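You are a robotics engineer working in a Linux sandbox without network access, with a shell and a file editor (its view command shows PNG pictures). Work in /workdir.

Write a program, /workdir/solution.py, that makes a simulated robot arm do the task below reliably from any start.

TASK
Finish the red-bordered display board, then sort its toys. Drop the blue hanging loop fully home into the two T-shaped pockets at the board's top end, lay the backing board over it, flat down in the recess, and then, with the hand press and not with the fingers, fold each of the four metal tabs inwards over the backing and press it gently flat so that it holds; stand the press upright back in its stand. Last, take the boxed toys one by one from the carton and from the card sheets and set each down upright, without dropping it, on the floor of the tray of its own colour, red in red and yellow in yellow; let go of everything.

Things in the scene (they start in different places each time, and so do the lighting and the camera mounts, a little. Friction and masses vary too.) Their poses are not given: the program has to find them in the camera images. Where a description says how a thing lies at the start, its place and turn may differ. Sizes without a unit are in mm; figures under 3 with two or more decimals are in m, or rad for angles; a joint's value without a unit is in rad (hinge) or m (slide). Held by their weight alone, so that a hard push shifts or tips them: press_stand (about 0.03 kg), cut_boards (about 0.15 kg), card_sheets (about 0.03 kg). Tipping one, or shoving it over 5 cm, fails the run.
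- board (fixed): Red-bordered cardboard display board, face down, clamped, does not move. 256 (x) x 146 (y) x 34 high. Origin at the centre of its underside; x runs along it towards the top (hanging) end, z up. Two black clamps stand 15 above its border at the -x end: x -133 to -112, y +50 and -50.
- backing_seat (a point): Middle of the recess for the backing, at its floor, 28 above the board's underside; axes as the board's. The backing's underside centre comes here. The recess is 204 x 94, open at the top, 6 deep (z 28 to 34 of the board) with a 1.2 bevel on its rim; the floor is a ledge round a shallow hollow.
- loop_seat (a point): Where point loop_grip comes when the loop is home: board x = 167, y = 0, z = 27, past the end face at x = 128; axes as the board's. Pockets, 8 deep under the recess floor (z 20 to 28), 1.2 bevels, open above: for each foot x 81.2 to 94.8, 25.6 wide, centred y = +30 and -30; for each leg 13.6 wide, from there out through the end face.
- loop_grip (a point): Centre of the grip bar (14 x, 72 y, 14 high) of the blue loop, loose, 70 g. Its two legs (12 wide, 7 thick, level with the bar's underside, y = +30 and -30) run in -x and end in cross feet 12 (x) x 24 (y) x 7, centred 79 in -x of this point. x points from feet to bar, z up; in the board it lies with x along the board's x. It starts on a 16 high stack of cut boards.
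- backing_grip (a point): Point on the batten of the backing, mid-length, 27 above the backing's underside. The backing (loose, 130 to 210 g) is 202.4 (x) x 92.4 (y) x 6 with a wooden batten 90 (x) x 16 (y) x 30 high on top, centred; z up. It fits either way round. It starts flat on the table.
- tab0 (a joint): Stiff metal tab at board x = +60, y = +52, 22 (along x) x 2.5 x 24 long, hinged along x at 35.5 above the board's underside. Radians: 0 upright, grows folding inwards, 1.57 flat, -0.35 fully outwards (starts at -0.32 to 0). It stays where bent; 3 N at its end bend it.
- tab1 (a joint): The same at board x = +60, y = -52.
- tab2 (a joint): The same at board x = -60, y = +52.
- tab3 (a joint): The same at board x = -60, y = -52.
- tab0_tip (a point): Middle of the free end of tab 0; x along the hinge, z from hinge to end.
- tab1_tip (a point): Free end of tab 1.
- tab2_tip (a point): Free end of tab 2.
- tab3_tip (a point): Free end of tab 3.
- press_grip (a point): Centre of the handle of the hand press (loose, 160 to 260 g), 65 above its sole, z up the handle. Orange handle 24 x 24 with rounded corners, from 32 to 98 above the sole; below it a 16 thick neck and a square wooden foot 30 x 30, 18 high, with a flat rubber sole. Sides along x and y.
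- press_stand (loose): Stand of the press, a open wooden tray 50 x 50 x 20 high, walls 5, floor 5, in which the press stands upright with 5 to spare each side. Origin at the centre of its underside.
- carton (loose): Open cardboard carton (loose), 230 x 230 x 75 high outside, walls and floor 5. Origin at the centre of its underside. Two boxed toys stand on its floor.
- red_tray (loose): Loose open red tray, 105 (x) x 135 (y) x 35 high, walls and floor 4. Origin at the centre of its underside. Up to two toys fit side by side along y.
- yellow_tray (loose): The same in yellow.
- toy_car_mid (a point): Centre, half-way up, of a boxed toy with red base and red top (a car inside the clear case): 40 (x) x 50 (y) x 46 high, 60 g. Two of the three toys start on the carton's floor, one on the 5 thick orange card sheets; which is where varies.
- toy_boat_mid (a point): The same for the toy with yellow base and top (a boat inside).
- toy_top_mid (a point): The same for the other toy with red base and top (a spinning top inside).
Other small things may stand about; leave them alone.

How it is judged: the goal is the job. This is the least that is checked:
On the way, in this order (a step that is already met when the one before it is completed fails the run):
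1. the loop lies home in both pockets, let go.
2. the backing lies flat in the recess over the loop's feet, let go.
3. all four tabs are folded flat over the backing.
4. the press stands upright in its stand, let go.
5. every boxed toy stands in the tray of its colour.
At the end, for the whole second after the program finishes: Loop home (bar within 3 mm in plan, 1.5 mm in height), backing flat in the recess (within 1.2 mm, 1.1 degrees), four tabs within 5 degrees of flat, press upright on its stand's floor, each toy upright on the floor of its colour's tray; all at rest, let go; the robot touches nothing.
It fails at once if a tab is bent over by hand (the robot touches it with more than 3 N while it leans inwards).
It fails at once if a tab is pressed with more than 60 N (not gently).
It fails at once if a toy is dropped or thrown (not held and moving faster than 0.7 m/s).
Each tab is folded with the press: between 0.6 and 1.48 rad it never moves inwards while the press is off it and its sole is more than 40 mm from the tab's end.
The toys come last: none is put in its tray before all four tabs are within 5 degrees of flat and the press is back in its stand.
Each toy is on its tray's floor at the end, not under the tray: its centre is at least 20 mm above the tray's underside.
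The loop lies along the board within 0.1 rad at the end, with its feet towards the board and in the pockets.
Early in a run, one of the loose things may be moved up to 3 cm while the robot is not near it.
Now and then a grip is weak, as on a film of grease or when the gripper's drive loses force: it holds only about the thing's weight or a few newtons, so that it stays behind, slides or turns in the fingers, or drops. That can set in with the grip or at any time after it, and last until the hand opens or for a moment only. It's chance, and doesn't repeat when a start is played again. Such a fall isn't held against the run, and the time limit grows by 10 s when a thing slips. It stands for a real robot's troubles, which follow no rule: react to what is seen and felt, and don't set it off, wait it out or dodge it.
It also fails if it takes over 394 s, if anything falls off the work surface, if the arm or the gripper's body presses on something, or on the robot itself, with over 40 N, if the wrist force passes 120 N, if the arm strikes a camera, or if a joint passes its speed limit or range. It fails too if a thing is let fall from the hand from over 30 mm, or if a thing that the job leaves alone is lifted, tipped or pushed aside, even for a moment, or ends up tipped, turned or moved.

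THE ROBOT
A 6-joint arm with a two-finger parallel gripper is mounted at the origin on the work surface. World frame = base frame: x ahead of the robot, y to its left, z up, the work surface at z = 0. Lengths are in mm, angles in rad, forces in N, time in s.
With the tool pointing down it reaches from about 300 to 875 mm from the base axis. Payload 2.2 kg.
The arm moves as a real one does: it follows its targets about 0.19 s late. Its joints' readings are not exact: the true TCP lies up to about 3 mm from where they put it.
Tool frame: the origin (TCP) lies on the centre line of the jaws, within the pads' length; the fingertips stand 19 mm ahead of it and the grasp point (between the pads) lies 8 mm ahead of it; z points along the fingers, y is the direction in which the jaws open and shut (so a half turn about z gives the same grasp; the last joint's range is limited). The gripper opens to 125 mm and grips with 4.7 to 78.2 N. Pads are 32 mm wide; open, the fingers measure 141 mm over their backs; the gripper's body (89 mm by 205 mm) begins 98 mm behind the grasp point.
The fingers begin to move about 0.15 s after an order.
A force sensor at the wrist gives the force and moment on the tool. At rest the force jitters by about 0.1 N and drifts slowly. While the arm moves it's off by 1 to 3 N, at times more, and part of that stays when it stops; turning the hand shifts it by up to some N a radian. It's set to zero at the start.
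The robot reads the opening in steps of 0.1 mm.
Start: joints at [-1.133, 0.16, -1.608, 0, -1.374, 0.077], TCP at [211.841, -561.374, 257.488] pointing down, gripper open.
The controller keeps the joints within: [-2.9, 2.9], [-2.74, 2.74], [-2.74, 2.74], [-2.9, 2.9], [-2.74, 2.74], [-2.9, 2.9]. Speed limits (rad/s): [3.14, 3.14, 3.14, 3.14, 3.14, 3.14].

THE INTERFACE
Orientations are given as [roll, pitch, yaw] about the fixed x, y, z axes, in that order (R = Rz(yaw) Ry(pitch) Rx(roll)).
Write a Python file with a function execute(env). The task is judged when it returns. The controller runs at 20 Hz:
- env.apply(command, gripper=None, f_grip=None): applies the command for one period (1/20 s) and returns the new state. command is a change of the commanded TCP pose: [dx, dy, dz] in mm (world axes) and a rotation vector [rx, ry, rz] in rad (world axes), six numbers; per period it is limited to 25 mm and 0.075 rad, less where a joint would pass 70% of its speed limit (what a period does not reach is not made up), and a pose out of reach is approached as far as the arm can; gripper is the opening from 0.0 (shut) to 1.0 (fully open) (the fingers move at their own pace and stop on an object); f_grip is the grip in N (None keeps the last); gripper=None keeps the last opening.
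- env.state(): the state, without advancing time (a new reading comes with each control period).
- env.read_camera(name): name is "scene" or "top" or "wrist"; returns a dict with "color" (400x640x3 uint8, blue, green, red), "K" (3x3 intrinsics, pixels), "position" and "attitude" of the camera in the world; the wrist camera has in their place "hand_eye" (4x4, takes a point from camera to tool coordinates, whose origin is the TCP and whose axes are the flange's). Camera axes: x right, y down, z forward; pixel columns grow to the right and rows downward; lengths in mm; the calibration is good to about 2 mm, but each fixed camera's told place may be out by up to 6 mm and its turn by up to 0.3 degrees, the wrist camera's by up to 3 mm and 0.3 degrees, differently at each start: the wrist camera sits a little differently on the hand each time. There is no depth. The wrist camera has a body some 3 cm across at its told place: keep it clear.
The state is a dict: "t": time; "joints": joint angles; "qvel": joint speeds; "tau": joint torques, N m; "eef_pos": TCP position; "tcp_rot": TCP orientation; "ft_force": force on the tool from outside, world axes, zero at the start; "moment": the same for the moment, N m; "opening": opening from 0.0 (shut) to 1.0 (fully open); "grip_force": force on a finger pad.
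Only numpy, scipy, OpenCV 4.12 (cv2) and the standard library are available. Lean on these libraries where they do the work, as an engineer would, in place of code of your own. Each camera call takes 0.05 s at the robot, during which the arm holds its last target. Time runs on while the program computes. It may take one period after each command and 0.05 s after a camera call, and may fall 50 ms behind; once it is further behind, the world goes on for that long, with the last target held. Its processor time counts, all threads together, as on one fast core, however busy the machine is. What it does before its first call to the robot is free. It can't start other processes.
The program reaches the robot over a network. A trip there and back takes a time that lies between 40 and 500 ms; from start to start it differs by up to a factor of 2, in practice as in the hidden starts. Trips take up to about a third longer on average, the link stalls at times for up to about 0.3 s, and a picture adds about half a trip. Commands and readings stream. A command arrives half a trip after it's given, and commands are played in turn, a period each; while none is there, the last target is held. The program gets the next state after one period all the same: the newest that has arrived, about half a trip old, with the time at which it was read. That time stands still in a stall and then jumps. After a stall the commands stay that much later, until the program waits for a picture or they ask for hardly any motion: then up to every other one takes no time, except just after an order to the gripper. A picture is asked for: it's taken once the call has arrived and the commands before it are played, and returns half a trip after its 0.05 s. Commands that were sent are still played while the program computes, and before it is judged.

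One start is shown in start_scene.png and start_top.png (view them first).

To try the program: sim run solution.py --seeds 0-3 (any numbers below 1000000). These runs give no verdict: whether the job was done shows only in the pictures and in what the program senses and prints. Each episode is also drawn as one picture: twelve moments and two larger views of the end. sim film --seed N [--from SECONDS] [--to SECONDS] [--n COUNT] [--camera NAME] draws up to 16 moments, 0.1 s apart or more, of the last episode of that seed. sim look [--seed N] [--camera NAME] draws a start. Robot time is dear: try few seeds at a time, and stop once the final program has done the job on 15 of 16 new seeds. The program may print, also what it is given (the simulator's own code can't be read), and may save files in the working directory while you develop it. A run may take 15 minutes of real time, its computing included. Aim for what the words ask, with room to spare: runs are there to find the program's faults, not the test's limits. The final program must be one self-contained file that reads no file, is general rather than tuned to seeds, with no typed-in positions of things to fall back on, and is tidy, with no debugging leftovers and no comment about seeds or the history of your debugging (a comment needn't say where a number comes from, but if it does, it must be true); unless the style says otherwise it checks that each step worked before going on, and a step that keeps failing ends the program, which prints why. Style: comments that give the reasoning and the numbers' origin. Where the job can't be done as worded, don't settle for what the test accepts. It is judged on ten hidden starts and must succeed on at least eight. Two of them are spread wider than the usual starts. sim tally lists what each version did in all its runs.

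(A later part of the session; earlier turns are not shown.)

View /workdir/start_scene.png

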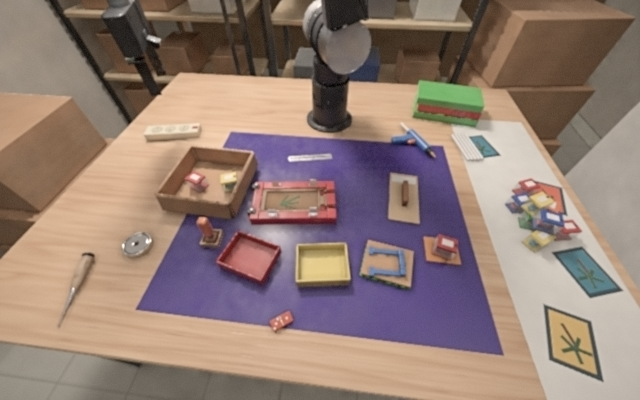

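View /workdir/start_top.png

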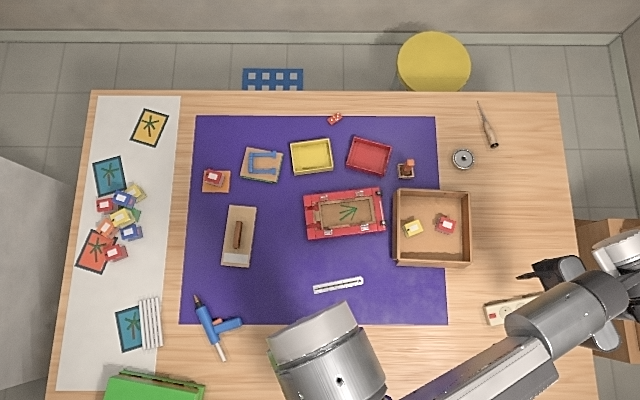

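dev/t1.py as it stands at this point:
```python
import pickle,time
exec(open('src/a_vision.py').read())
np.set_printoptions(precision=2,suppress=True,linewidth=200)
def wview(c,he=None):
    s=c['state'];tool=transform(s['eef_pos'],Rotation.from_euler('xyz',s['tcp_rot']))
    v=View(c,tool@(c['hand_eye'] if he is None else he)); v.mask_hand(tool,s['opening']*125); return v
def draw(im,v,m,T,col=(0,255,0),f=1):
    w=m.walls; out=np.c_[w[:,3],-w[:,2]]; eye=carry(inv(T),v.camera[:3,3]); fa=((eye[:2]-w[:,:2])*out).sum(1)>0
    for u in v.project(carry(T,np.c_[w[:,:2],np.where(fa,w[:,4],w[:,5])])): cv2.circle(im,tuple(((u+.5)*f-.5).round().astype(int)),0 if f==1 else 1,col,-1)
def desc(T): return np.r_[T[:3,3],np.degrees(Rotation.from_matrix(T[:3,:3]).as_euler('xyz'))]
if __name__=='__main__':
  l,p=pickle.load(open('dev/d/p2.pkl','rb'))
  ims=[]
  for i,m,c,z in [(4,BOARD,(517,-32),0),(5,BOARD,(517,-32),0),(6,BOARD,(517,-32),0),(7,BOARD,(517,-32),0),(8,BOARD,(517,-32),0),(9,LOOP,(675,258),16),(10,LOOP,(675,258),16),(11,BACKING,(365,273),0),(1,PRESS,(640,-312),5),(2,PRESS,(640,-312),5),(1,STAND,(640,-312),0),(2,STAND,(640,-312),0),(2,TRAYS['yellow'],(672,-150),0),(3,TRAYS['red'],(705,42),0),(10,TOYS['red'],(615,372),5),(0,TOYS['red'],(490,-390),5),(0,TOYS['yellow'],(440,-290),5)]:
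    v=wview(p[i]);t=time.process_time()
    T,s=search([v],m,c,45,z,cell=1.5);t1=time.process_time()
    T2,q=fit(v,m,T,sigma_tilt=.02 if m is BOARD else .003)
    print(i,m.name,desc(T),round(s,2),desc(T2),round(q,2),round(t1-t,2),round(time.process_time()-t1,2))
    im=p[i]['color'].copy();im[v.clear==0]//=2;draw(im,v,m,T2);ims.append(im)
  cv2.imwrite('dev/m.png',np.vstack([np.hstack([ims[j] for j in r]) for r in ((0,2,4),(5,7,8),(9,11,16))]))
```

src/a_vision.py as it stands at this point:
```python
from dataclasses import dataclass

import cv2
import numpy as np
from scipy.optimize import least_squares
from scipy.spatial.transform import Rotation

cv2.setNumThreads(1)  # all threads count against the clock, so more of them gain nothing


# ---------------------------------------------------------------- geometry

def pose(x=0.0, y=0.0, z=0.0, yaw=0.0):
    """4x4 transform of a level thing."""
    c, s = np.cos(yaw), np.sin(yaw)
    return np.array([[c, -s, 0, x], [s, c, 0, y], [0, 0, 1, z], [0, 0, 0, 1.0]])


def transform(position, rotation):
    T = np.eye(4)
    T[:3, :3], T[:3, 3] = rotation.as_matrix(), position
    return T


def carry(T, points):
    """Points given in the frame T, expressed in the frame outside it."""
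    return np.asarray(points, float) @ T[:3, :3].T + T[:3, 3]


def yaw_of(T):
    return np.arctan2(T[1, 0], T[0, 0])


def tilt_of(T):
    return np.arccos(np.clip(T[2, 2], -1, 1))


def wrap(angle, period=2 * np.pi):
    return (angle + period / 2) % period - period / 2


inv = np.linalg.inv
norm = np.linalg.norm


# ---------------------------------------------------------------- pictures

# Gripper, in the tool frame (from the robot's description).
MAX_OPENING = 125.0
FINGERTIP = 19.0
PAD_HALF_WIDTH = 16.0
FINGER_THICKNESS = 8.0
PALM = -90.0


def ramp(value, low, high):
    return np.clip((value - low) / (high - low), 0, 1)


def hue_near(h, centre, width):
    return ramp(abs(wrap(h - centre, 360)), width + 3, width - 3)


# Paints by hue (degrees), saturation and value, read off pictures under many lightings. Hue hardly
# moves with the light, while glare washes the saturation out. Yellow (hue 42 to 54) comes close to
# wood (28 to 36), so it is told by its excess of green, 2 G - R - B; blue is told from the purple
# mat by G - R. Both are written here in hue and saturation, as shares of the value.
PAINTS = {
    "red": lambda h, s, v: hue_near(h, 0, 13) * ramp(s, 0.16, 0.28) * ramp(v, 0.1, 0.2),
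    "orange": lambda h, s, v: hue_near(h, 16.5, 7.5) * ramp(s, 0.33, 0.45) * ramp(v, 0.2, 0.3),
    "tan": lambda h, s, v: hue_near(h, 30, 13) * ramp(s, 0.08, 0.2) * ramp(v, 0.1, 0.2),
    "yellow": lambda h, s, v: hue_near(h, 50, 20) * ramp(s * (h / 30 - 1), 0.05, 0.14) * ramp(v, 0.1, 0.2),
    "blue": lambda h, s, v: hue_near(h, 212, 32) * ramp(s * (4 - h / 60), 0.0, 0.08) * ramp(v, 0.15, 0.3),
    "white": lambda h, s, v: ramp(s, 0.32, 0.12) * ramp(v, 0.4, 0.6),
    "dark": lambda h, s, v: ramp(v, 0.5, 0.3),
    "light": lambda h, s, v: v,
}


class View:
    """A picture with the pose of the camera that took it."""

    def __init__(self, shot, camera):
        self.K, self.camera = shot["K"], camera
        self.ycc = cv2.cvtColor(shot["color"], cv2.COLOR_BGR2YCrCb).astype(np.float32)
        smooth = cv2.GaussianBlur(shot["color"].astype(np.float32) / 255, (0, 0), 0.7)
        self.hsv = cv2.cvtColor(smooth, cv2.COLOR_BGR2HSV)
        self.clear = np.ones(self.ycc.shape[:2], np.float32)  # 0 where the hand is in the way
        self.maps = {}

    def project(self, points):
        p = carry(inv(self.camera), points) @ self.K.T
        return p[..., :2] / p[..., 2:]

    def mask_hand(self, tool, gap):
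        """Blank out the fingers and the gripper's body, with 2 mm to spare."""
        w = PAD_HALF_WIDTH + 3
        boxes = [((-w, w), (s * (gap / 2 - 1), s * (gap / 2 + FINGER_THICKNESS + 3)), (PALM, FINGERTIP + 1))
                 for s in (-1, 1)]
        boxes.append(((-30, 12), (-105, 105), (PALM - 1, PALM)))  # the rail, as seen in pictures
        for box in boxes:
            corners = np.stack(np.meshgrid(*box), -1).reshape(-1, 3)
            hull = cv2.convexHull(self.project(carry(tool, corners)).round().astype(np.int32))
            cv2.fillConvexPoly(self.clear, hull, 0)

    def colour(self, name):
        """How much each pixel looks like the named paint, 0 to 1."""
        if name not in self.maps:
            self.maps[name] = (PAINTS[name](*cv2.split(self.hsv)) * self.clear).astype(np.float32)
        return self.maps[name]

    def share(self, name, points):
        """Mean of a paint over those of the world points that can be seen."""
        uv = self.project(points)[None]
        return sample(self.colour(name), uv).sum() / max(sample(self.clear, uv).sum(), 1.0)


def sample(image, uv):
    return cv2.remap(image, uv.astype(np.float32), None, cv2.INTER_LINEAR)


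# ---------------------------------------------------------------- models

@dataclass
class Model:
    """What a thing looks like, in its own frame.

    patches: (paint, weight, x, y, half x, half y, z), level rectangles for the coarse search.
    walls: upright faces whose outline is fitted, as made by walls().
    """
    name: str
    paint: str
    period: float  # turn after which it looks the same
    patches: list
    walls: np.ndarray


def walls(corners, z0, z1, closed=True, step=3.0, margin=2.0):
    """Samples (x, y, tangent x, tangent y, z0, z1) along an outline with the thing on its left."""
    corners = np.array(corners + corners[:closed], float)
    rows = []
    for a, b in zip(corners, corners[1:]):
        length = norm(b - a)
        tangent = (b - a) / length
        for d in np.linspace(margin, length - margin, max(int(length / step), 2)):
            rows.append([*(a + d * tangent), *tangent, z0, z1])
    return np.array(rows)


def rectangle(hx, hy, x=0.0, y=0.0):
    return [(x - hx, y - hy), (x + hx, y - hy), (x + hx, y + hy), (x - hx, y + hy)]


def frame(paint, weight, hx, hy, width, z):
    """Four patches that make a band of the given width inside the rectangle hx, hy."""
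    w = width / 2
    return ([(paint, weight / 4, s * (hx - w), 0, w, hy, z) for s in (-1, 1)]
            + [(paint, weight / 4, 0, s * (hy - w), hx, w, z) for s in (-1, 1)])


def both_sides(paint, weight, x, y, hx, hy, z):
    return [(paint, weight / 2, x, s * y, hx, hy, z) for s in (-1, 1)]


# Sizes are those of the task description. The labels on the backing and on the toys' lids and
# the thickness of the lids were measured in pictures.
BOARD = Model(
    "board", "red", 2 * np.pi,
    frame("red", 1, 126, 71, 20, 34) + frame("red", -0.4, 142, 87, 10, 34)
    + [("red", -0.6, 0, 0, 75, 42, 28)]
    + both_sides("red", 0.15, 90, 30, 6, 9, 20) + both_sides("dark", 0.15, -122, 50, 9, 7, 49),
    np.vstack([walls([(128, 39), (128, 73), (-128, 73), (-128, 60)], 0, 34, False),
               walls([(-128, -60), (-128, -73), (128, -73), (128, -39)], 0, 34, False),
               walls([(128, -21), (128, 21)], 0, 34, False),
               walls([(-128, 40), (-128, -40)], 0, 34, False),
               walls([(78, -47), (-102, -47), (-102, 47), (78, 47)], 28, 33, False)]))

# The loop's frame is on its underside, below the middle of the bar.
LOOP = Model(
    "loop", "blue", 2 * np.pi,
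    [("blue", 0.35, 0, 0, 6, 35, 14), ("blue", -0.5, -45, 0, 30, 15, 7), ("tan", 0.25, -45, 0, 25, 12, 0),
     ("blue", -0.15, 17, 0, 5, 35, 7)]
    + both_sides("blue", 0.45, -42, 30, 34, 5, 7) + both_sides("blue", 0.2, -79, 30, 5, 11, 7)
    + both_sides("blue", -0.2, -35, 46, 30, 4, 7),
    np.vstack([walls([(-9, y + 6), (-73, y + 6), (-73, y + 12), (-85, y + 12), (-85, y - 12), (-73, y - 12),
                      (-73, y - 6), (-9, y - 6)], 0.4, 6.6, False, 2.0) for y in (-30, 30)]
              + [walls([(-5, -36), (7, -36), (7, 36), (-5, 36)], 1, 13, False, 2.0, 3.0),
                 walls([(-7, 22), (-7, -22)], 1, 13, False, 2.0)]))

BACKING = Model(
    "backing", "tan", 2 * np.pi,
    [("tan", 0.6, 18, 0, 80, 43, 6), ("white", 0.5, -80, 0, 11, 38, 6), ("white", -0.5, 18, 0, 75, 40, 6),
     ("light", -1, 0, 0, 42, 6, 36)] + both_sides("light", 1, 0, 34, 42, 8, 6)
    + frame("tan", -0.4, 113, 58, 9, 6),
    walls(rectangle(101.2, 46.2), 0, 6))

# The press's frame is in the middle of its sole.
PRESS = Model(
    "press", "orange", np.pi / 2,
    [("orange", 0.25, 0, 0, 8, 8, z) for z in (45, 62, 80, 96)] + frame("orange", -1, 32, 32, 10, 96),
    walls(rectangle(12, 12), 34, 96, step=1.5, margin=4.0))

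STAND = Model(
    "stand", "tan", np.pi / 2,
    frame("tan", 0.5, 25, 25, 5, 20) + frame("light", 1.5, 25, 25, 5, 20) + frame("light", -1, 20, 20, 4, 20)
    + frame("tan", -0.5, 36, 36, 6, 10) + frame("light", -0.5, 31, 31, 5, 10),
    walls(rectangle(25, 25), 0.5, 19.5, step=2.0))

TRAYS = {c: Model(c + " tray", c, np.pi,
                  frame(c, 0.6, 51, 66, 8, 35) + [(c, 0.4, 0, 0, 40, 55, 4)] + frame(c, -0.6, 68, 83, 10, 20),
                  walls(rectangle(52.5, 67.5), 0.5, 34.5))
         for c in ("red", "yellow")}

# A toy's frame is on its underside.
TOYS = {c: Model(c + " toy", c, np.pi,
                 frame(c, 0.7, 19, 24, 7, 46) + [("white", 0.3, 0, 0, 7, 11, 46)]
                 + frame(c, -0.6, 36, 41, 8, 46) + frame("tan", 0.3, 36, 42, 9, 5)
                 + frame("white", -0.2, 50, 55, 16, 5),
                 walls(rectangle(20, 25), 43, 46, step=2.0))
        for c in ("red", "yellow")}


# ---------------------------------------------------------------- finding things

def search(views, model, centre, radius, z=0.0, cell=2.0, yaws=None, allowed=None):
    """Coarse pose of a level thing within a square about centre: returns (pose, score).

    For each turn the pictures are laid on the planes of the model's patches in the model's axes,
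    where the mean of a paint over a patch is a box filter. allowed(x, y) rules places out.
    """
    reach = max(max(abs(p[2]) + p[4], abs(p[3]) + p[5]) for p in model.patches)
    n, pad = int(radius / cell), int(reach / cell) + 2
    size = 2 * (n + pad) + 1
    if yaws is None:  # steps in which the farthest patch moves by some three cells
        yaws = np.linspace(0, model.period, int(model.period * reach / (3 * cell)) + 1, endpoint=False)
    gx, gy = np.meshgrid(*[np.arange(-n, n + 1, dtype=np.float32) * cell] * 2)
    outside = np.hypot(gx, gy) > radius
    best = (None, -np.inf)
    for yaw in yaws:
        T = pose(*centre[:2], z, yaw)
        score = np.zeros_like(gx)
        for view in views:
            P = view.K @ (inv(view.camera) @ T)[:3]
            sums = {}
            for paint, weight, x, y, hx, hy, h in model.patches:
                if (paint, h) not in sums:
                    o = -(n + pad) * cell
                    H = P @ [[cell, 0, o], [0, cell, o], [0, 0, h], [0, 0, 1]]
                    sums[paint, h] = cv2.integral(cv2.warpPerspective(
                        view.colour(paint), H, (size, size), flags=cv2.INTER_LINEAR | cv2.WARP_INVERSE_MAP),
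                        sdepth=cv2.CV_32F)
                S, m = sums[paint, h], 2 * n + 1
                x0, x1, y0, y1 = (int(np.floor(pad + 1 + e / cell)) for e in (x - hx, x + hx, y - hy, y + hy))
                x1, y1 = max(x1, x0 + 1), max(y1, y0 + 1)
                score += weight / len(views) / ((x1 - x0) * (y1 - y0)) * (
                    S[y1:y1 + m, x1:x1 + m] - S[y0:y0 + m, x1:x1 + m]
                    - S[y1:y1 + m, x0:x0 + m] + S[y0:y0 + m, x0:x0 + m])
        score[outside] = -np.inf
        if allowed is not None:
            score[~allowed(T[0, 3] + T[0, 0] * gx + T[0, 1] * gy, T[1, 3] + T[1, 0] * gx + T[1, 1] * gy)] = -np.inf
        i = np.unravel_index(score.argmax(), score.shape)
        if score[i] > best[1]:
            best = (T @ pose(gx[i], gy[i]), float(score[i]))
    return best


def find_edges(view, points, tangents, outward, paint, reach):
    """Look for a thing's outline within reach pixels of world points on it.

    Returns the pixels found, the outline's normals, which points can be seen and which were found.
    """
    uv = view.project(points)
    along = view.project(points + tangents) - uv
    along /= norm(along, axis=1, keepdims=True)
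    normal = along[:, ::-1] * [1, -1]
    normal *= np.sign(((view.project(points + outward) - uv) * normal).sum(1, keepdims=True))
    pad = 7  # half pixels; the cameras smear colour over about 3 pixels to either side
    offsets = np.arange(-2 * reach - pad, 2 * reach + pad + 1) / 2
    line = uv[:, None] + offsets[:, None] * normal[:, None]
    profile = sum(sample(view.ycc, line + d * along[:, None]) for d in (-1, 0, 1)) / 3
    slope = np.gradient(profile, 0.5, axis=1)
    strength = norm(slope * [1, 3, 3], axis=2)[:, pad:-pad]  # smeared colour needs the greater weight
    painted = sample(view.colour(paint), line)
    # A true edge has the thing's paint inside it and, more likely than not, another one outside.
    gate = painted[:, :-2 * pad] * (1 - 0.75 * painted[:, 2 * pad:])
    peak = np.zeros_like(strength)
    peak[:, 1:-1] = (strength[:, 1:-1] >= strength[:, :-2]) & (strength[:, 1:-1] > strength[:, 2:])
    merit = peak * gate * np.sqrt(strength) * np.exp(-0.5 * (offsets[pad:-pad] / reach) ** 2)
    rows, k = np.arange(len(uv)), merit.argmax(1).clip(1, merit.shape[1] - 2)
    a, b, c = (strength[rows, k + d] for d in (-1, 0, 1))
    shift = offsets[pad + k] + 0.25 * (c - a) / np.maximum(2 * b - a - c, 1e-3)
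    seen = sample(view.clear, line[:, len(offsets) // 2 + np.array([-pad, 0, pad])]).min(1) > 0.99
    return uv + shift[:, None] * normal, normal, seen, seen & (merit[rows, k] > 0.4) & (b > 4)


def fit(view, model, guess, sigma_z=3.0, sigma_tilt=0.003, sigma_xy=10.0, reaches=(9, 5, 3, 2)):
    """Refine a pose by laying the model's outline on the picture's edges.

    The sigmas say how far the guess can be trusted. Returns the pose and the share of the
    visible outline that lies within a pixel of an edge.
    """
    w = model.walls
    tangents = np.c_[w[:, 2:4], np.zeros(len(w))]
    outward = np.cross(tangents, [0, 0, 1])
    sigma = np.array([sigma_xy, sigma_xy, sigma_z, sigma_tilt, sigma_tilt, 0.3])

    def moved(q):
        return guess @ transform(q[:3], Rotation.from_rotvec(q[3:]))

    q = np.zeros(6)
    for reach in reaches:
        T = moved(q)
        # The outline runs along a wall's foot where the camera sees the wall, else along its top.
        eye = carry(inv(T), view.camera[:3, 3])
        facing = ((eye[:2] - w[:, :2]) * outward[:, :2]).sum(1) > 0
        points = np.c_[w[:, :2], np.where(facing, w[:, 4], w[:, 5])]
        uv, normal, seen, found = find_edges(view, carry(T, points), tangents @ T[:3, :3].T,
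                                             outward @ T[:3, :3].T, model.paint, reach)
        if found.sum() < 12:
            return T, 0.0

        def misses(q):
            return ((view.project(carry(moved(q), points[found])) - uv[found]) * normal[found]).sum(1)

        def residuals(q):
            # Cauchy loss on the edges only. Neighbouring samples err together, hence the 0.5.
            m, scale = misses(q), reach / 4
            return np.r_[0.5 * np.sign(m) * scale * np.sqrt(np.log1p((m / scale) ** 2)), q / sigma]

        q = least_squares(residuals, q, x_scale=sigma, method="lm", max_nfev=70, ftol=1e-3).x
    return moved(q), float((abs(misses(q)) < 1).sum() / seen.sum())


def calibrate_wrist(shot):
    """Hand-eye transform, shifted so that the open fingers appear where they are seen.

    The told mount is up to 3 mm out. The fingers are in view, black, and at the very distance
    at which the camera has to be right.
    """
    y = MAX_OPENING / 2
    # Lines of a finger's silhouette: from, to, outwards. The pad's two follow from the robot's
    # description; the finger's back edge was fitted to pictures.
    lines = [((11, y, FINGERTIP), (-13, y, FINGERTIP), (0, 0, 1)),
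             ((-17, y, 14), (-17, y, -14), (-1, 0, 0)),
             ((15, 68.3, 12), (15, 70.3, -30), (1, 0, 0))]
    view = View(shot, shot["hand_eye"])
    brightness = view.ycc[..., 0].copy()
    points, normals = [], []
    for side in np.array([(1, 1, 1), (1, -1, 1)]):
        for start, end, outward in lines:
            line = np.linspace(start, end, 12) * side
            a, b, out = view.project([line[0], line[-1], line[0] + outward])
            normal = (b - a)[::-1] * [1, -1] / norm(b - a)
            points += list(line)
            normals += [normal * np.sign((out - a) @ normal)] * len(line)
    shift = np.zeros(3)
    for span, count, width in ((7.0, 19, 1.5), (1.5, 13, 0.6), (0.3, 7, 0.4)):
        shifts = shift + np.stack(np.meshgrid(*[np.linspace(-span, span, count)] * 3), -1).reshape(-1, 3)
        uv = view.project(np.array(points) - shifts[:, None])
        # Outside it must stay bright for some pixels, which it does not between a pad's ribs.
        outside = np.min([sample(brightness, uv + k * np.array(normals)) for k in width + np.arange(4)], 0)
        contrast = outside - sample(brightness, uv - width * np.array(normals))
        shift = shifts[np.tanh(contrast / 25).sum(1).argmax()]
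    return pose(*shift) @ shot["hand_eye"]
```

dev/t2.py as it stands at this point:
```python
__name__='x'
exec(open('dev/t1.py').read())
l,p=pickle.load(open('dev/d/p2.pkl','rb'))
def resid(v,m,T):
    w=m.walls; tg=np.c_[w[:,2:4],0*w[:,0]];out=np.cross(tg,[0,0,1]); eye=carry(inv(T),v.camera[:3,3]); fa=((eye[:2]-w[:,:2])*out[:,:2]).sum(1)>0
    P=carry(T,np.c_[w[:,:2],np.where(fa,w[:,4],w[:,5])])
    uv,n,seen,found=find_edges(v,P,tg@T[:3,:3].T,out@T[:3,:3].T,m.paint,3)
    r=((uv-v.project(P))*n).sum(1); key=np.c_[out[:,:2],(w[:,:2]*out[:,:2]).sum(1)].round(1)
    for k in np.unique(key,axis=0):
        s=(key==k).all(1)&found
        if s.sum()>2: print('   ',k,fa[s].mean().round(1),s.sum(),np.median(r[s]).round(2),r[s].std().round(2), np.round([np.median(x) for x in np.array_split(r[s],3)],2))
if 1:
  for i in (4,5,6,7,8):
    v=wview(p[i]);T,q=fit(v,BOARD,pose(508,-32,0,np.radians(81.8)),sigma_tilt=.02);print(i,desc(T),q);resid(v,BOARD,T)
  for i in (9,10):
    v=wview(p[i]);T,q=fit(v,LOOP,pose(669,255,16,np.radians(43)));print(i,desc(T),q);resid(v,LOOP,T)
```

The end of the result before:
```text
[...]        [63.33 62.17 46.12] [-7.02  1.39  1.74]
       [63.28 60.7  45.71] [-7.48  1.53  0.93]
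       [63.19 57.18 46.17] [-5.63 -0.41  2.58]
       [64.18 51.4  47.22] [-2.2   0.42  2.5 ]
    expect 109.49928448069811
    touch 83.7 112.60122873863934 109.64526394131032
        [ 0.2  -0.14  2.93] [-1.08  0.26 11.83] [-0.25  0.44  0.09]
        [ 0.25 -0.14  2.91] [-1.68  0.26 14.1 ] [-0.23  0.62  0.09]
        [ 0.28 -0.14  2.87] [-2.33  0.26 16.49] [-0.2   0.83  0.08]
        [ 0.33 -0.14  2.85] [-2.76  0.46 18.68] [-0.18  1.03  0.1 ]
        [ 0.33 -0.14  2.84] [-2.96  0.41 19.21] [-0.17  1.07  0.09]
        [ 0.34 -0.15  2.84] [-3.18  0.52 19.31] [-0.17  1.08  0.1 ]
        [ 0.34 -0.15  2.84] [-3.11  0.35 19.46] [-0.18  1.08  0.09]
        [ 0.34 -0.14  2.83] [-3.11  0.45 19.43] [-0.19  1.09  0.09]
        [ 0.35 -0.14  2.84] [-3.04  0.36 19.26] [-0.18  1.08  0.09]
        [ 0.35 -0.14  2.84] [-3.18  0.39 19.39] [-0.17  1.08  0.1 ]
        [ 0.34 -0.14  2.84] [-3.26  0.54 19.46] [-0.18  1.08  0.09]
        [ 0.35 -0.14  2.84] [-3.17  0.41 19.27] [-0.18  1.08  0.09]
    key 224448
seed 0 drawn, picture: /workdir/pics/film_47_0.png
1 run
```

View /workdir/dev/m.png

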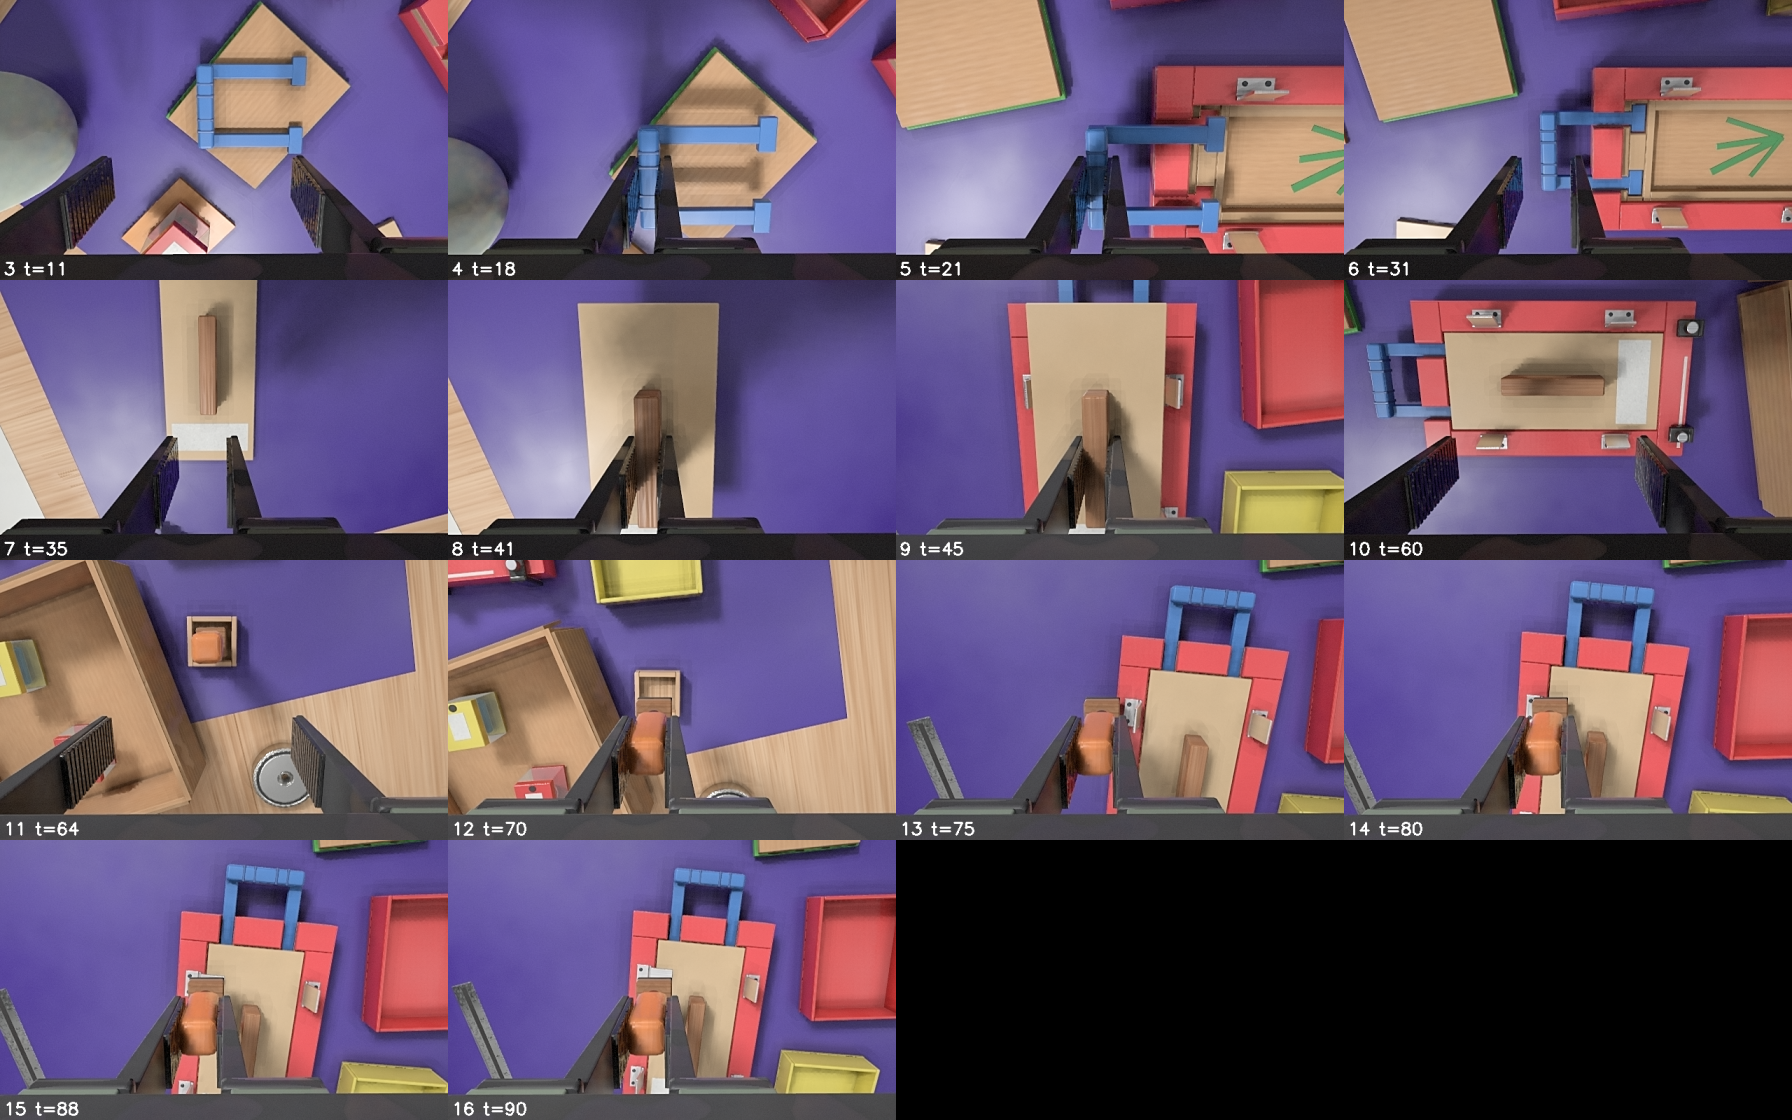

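```bash
cd /workdir; cat > dev/t8.py <<'E'
__name__='x'
exec(open('dev/t2.py').read().split("if 1:")[0])
l,p=pickle.load(open('dev/d/run_224448.pkl','rb'));he=calibrate_wrist(p[0])
v=wview(p[10],he);K,q=fit(v,BACKING,pose(508,-32,25,1.429));print(desc(K));resid(v,BACKING,K);B=K@pose(0,0,-28);resid(v,BOARD,B)
def rect(c,v,B,z,x0=-140,x1=180,f=6):
    H=v.K@(inv(v.camera)@B)[:3]@np.array([[-1/f,0,x1],[0,1/f,-85],[0,0,z],[0,0,1]])
    m=cv2.warpPerspective(c['color'],H,(int((x1-x0)*f),170*f),flags=cv2.INTER_CUBIC|cv2.WARP_INVERSE_MAP)
    for x in (128,102,-102,-128): m[::4,int((x1-x)*f)]=(0,255,0)
    for y in (73,47,-47,-73): m[int((y+85)*f),::4]=(0,255,0)
    return m
a=rect(p[10],v,B,34)
v=wview(p[5],he);T,q=fit(v,BOARD,pose(508,-32,0,1.429));resid(v,BOARD,T)
im=cv2.resize(p[5]['color'][60:360,250:634],None,fx=5,fy=5,interpolation=cv2.INTER_CUBIC)[:1000]
v.K=np.array([[5,0,-250*5+2],[0,5,-60*5+2],[0,0,1]])@v.K;draw(im,v,BOARD,T)
cv2.imwrite('dev/m.png',np.vstack([a,im]))
E
python3 dev/t8.py
```

View /workdir/dev/m.png

```text
[507.01 -31.33  24.04  -0.01  -0.01  81.79]
    [ -1.   -0.  101.2] 0.0 30 0.02 0.19 [0.05 0.   0.02]
    [ 0.  -1.  46.2] 0.0 67 -0.03 0.14 [-0.02 -0.14 -0.02]
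    [ 0.   1.  46.2] 0.0 58 -0.02 0.23 [ 0.1  -0.38 -0.01]
    [  1.    0.  101.2] 0.0 30 0.01 0.15 [-0.01  0.03 -0.02]
    [ -1.  -0. 128.] 0.0 34 1.53 0.13 [1.53 1.53 1.49]
    [  0.  -1. -47.] 1.0 53 -1.13 0.23 [-1.25 -0.75 -1.08]
    [ 0. -1. 73.] 0.0 85 2.03 0.38 [2.16 2.03 1.83]
    [  0.   1. -47.] 1.0 60 0.99 0.15 [0.75 1.07 0.96]
    [ 0.  1. 73.] 0.0 59 1.85 0.29 [2.01 1.95 1.5 ]
    [   1.   -0. -102.] 1.0 31 -1.42 0.15 [-1.39 -1.44 -1.44]
    [  1.   0. 128.] 0.0 29 1.85 0.31 [1.74 1.98 1.83]
    [  0.  -1. -47.] 1.0 33 0.11 0.07 [0.14 0.11 0.01]
    [ 0. -1. 73.] 1.0 49 0.1 0.18 [0.1  0.29 0.02]
    [  0.   1. -47.] 0.0 26 0.65 0.12 [0.53 0.66 0.72]
    [  1.   0. 128.] 1.0 26 0.02 0.86 [-0.04  0.13  0.02]
```

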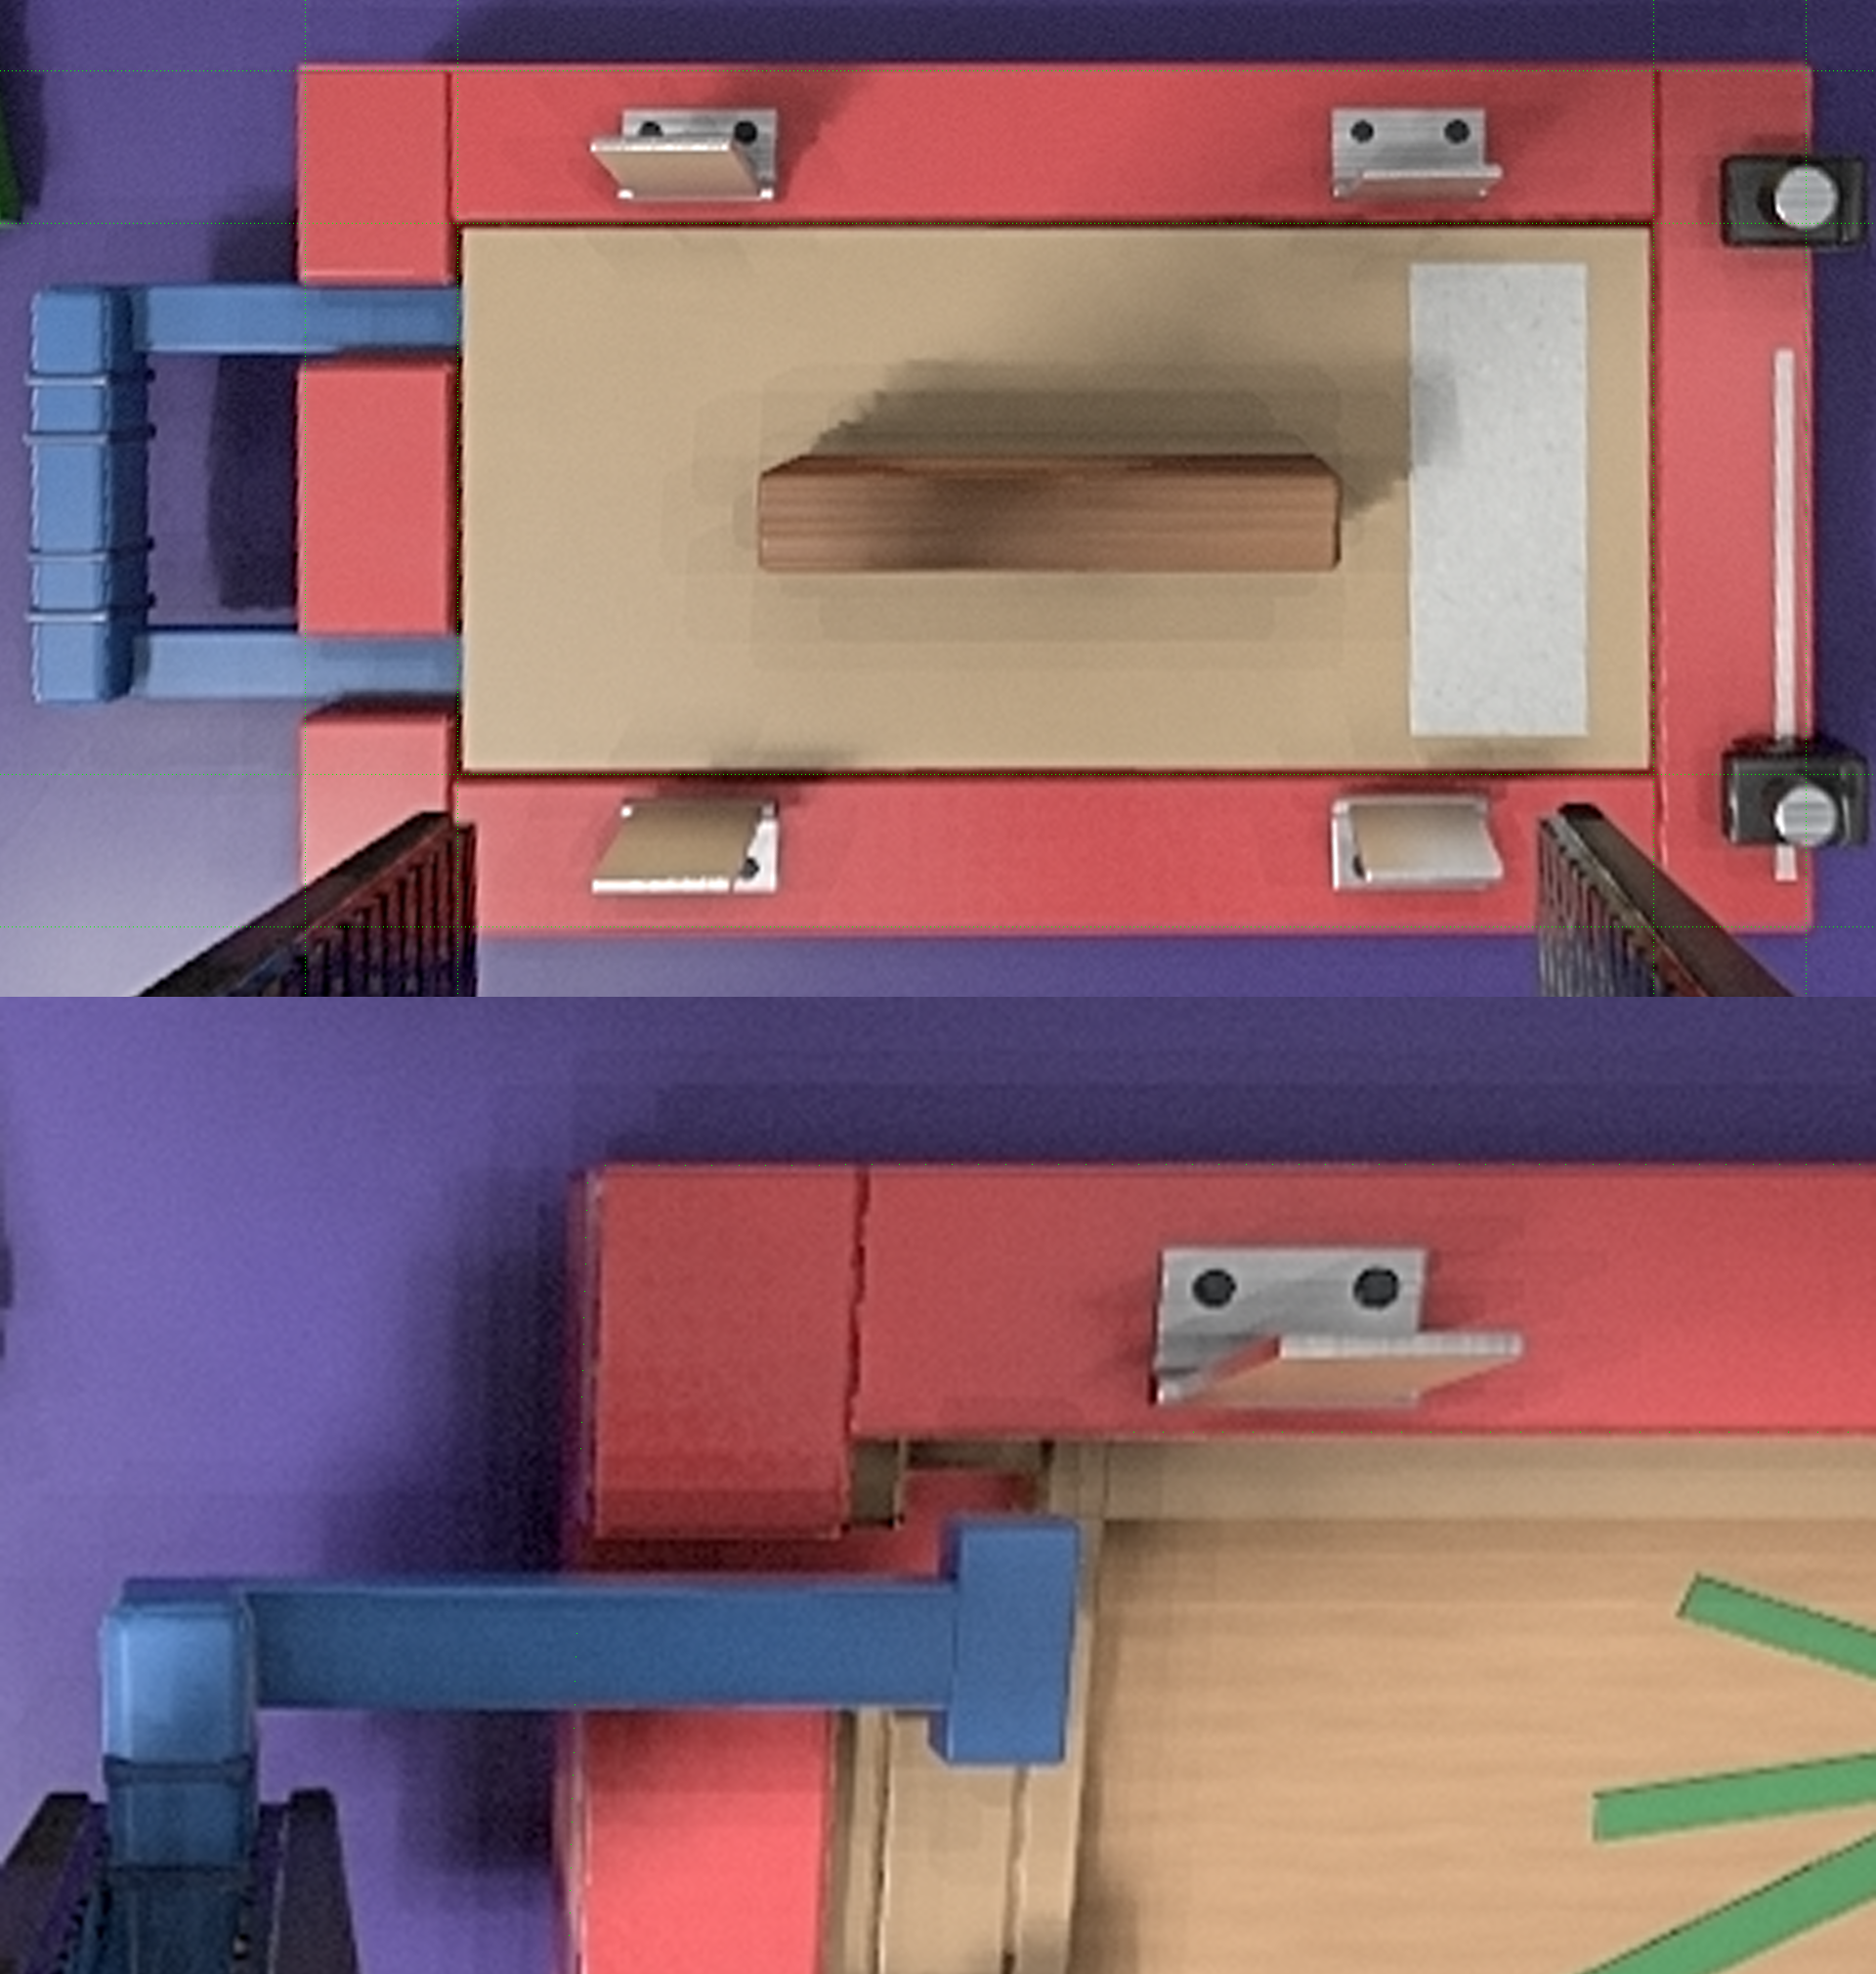

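```bash
cd /workdir; python3 - <<'E'
s=open('src/a_vision.py').read()
s=s.replace('''def walls(corners, z0, z1, closed=True, step=3.0, margin=2.0):
    """Samples (x, y, tangent x, tangent y, z0, z1) along an outline with the thing on its left."""''','''def walls(corners, z0, z1, closed=True, step=3.0, margin=2.0, overhang=0.0):
    """Samples (x, y, tangent x, tangent y, z0, z1, overhang) along an outline, the thing on its left."""''')
s=s.replace("*tangent, z0, z1])","*tangent, z0, z1, overhang])")
a=s.index("    np.vstack([walls([(128, 39)");b=s.index("# The loop's frame")
s=s[:a]+'''    np.vstack([walls(line, 0, 33.7, False, overhang=1.2) for line in (
        [(128, 40), (128, 73), (-128, 73), (-128, 60)], [(-128, -60), (-128, -73), (128, -73), (128, -40)],
        [(128, -21), (128, 21)], [(-128, 40), (-128, -40)])]
        + [walls(line, 28, 33, False) for line in (
            [(78, -47), (-102, -47), (-102, 47), (78, 47)], [(102, 21), (102, -21)])]))

'''+s[b:]
a=s.index("        # The outline runs along");b=s.index("        uv, normal, seen, found")
s=s[:a]+"        points = model.outline(carry(inv(T), view.camera[:3, 3]))\n"+s[b:]
s=s.replace('''    walls: np.ndarray
''','''    walls: np.ndarray

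    def outline(self, eye):
        """Where the walls end as seen from eye: at the foot of those it sees, else at the top."""
        x, y, tx, ty, z0, z1, overhang = self.walls.T
        facing = ((eye[0] - x) * ty - (eye[1] - y) * tx) * (z1 - z0) > overhang * (eye[2] - z0)
        return np.where(facing, [x, y, z0], [x + overhang * ty, y - overhang * tx, z1]).T
''')
a=s.index("    def mask_hand");b=s.index("    def colour")
s=s[:a]+'''    def mask(self, T, box):
        """Blank out a box ((x0, x1), (y0, y1), (z0, z1)) in the frame T."""
        corners = np.stack(np.meshgrid(*box), -1).reshape(-1, 3)
        hull = cv2.convexHull(self.project(carry(T, corners)).round().astype(np.int32))
        cv2.fillConvexPoly(self.clear, hull, 0)
        self.maps = {}

    def mask_hand(self, tool, gap):
        """Blank out the fingers and, as it shows in pictures, the rail they run on."""
        w, back = PAD_HALF_WIDTH + 2, gap / 2 + FINGER_THICKNESS + 2
        for s in (-1, 1):
            self.mask(tool, ((-w, w), (s * (gap / 2 - 0.5), s * back), (PALM, FINGERTIP + 1)))
        self.mask(tool, ((-30, 14), (-105, 105), (PALM - 1, PALM)))

'''+s[b:]
open('src/a_vision.py','w').write(s)
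s=open('dev/t2.py').read().replace("P=carry(T,np.c_[w[:,:2],np.where(fa,w[:,4],w[:,5])])","P=carry(T,m.outline(eye))");open('dev/t2.py','w').write(s)
s=open('dev/t1.py').read().replace("np.c_[w[:,:2],np.where(fa,w[:,4],w[:,5])]","m.outline(eye)");open('dev/t1.py','w').write(s)
E
cat > dev/t8.py <<'E'
__name__='x'
exec(open('dev/t2.py').read().split("if 1:")[0])
p2=p
l,p=pickle.load(open('dev/d/run_224448.pkl','rb'));he=calibrate_wrist(p[0])
for c in [p2[i] for i in (4,5,6,7,8)]+[p[i] for i in (2,5,6,9,10,13,14,16)]:
    v=wview(c,he);T,q=fit(v,BOARD,pose(508,-32,-3,1.429));print(c['state']['eef_pos'],c['state']['tcp_rot'][2].round(2),desc(T),round(q,2))
    if c is p[5] or c is p[2] or c is p2[6]: resid(v,BOARD,T)
    if c is p[6] or c is p[10]or c is p[13] or c is p[16]: L,q=fit(v,LOOP,T@pose(167,0,20));print('   loop',desc(inv(T)@L),q)
    if c is p[10] or c is p[13] or c is p[16]: L,q=fit(v,BACKING,T@pose(0,0,28));print('   back',desc(inv(T)@L),q)
def cr(i,x,y,w,h,f): return cv2.resize(p[i]['color'][y:y+h,x:x+w],None,fx=f,fy=f,interpolation=cv2.INTER_CUBIC)
cv2.imwrite('dev/m.png',np.hstack([cr(i,220,150,140,190,4) for i in (12,13,16)]))
E
python3 dev/t8.py
```

View /workdir/dev/m.png

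```text
[487.35 -27.52 130.  ] -0.15 [506.93 -31.5   -3.52   0.05  -0.02  81.9 ] 0.95
[487.33 -27.47 219.99] -0.15 [507.14 -30.99  -3.78   0.03  -0.01  81.91] 0.92
[512.49 -61.74 130.01] 1.42 [507.64 -35.44  -3.33   0.02   0.01  81.91] 0.9
    [  -1.    0. -102.] 1.0 7 -1.47 0.83 [-1.6  -0.16 -1.52]
    [ -1.  -0. 128.] 0.0 34 -0.02 0.21 [-0.03  0.03 -0.38]
    [  0.  -1. -47.] 1.0 60 -0.33 0.66 [-0.14 -0.34 -0.44]
    [ 0. -1. 73.] 0.0 77 -0.19 0.18 [-0.18 -0.22 -0.15]
    [  0.   1. -47.] 1.0 60 -0.84 0.22 [-0.96 -0.84 -0.61]
    [ 0.  1. 73.] 0.0 77 -0.05 0.17 [-0.06 -0.06 -0.03]
    [   1.   -0. -102.] 1.0 31 -0.08 0.17 [ 0.04 -0.26 -0.03]
[514.95  -2.08 130.01] -1.5 [510.2  -30.72  -3.33  -0.    -0.01  81.92] 0.91
[500.31  74.52  89.99] -0.15 [507.67 -32.91  -3.63   0.04  -0.05  81.99] 0.95
[469.74 -31.41 145.66] -0.14 [507.08 -31.32  -3.69   0.01  -0.03  81.89] 0.86
    [  -1.    0. -102.] 1.0 14 -1.39 0.16 [-1.38 -1.25 -1.46]
    [ -1.  -0. 128.] 0.0 32 -0.28 0.14 [-0.3  -0.28 -0.21]
    [  0.  -1. -47.] 1.0 56 0.72 1.24 [-0.21  1.95 -0.48]
    [ 0. -1. 73.] 0.0 85 -0.18 0.13 [-0.29 -0.23 -0.09]
    [  0.   1. -47.] 1.0 60 -0.77 0.23 [-0.76 -0.8  -0.71]
    [ 0.  1. 73.] 0.0 60 -0.01 0.1 [ 0.05 -0.   -0.04]
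    [   1.   -0. -102.] 1.0 31 -0.34 0.14 [-0.34 -0.27 -0.38]
    [  1.   0. 128.] 0.0 30 -0.02 0.29 [-0.39  0.    0.  ]
[531.75 134.18  62.42] -0.14 [508.13 -34.77  -3.47   0.01  -0.01  82.09] 0.88
    [  -1.    0. -102.] 0.0 8 0.12 0.65 [0.09 0.05 0.19]
    [  0.  -1. -47.] 1.0 33 -0.02 0.04 [-0.07 -0.02 -0.01]
    [ 0. -1. 73.] 1.0 42 -0.15 0.21 [-0.4  -0.06 -0.15]
    [  0.   1. -47.] 0.0 27 -0.57 0.33 [-0.63 -0.58 -0.52]
    [  1.   0. 128.] 1.0 25 0.08 0.9 [-0.17  0.09  0.24]
[532.93 130.4  105.7 ] -0.14 [508.44 -32.24  -3.55   0.01  -0.02  82.03] 0.97
   loop [166.83  -1.55  22.15  -0.02   0.01  -0.05] 0.7033898305084746
[510.52 -13.38 101.21] 1.43 [508.08 -35.85  -3.62   0.    -0.    81.87] 0.53
[468.01 -25.14 139.99] -0.14 [506.76 -31.43  -3.26  -0.01  -0.02  81.82] 0.95
   loop [168.24  -0.65  19.47   0.01  -0.     0.19] 0.5271317829457365
   back [ 0.13 -0.24 27.3  -0.   -0.01 -0.02] 1.0
[434.3   38.24 119.72] 1.52 [509.55 -34.92  -4.74   0.02  -0.    81.98] 0.59
   loop [167.67  -0.48  20.46  -0.01   0.01   0.15] 0.6511627906976745
   back [-0.89 -0.48 25.93  0.01  0.   -0.14] 0.9906542056074766
[476.12  32.36 119.84] 1.52 [509.26 -35.23  -4.2    0.01   0.    82.05] 0.73
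[475.91  32.41 169.65] 1.52 [509.02 -35.3   -4.4    0.01  -0.01  82.01] 0.79
   loop [167.8   -0.6   20.8   -0.     0.     0.26] 0.6705426356589147
   back [-0.52  0.27 27.44  0.   -0.   -0.18] 0.7412587412587412
```

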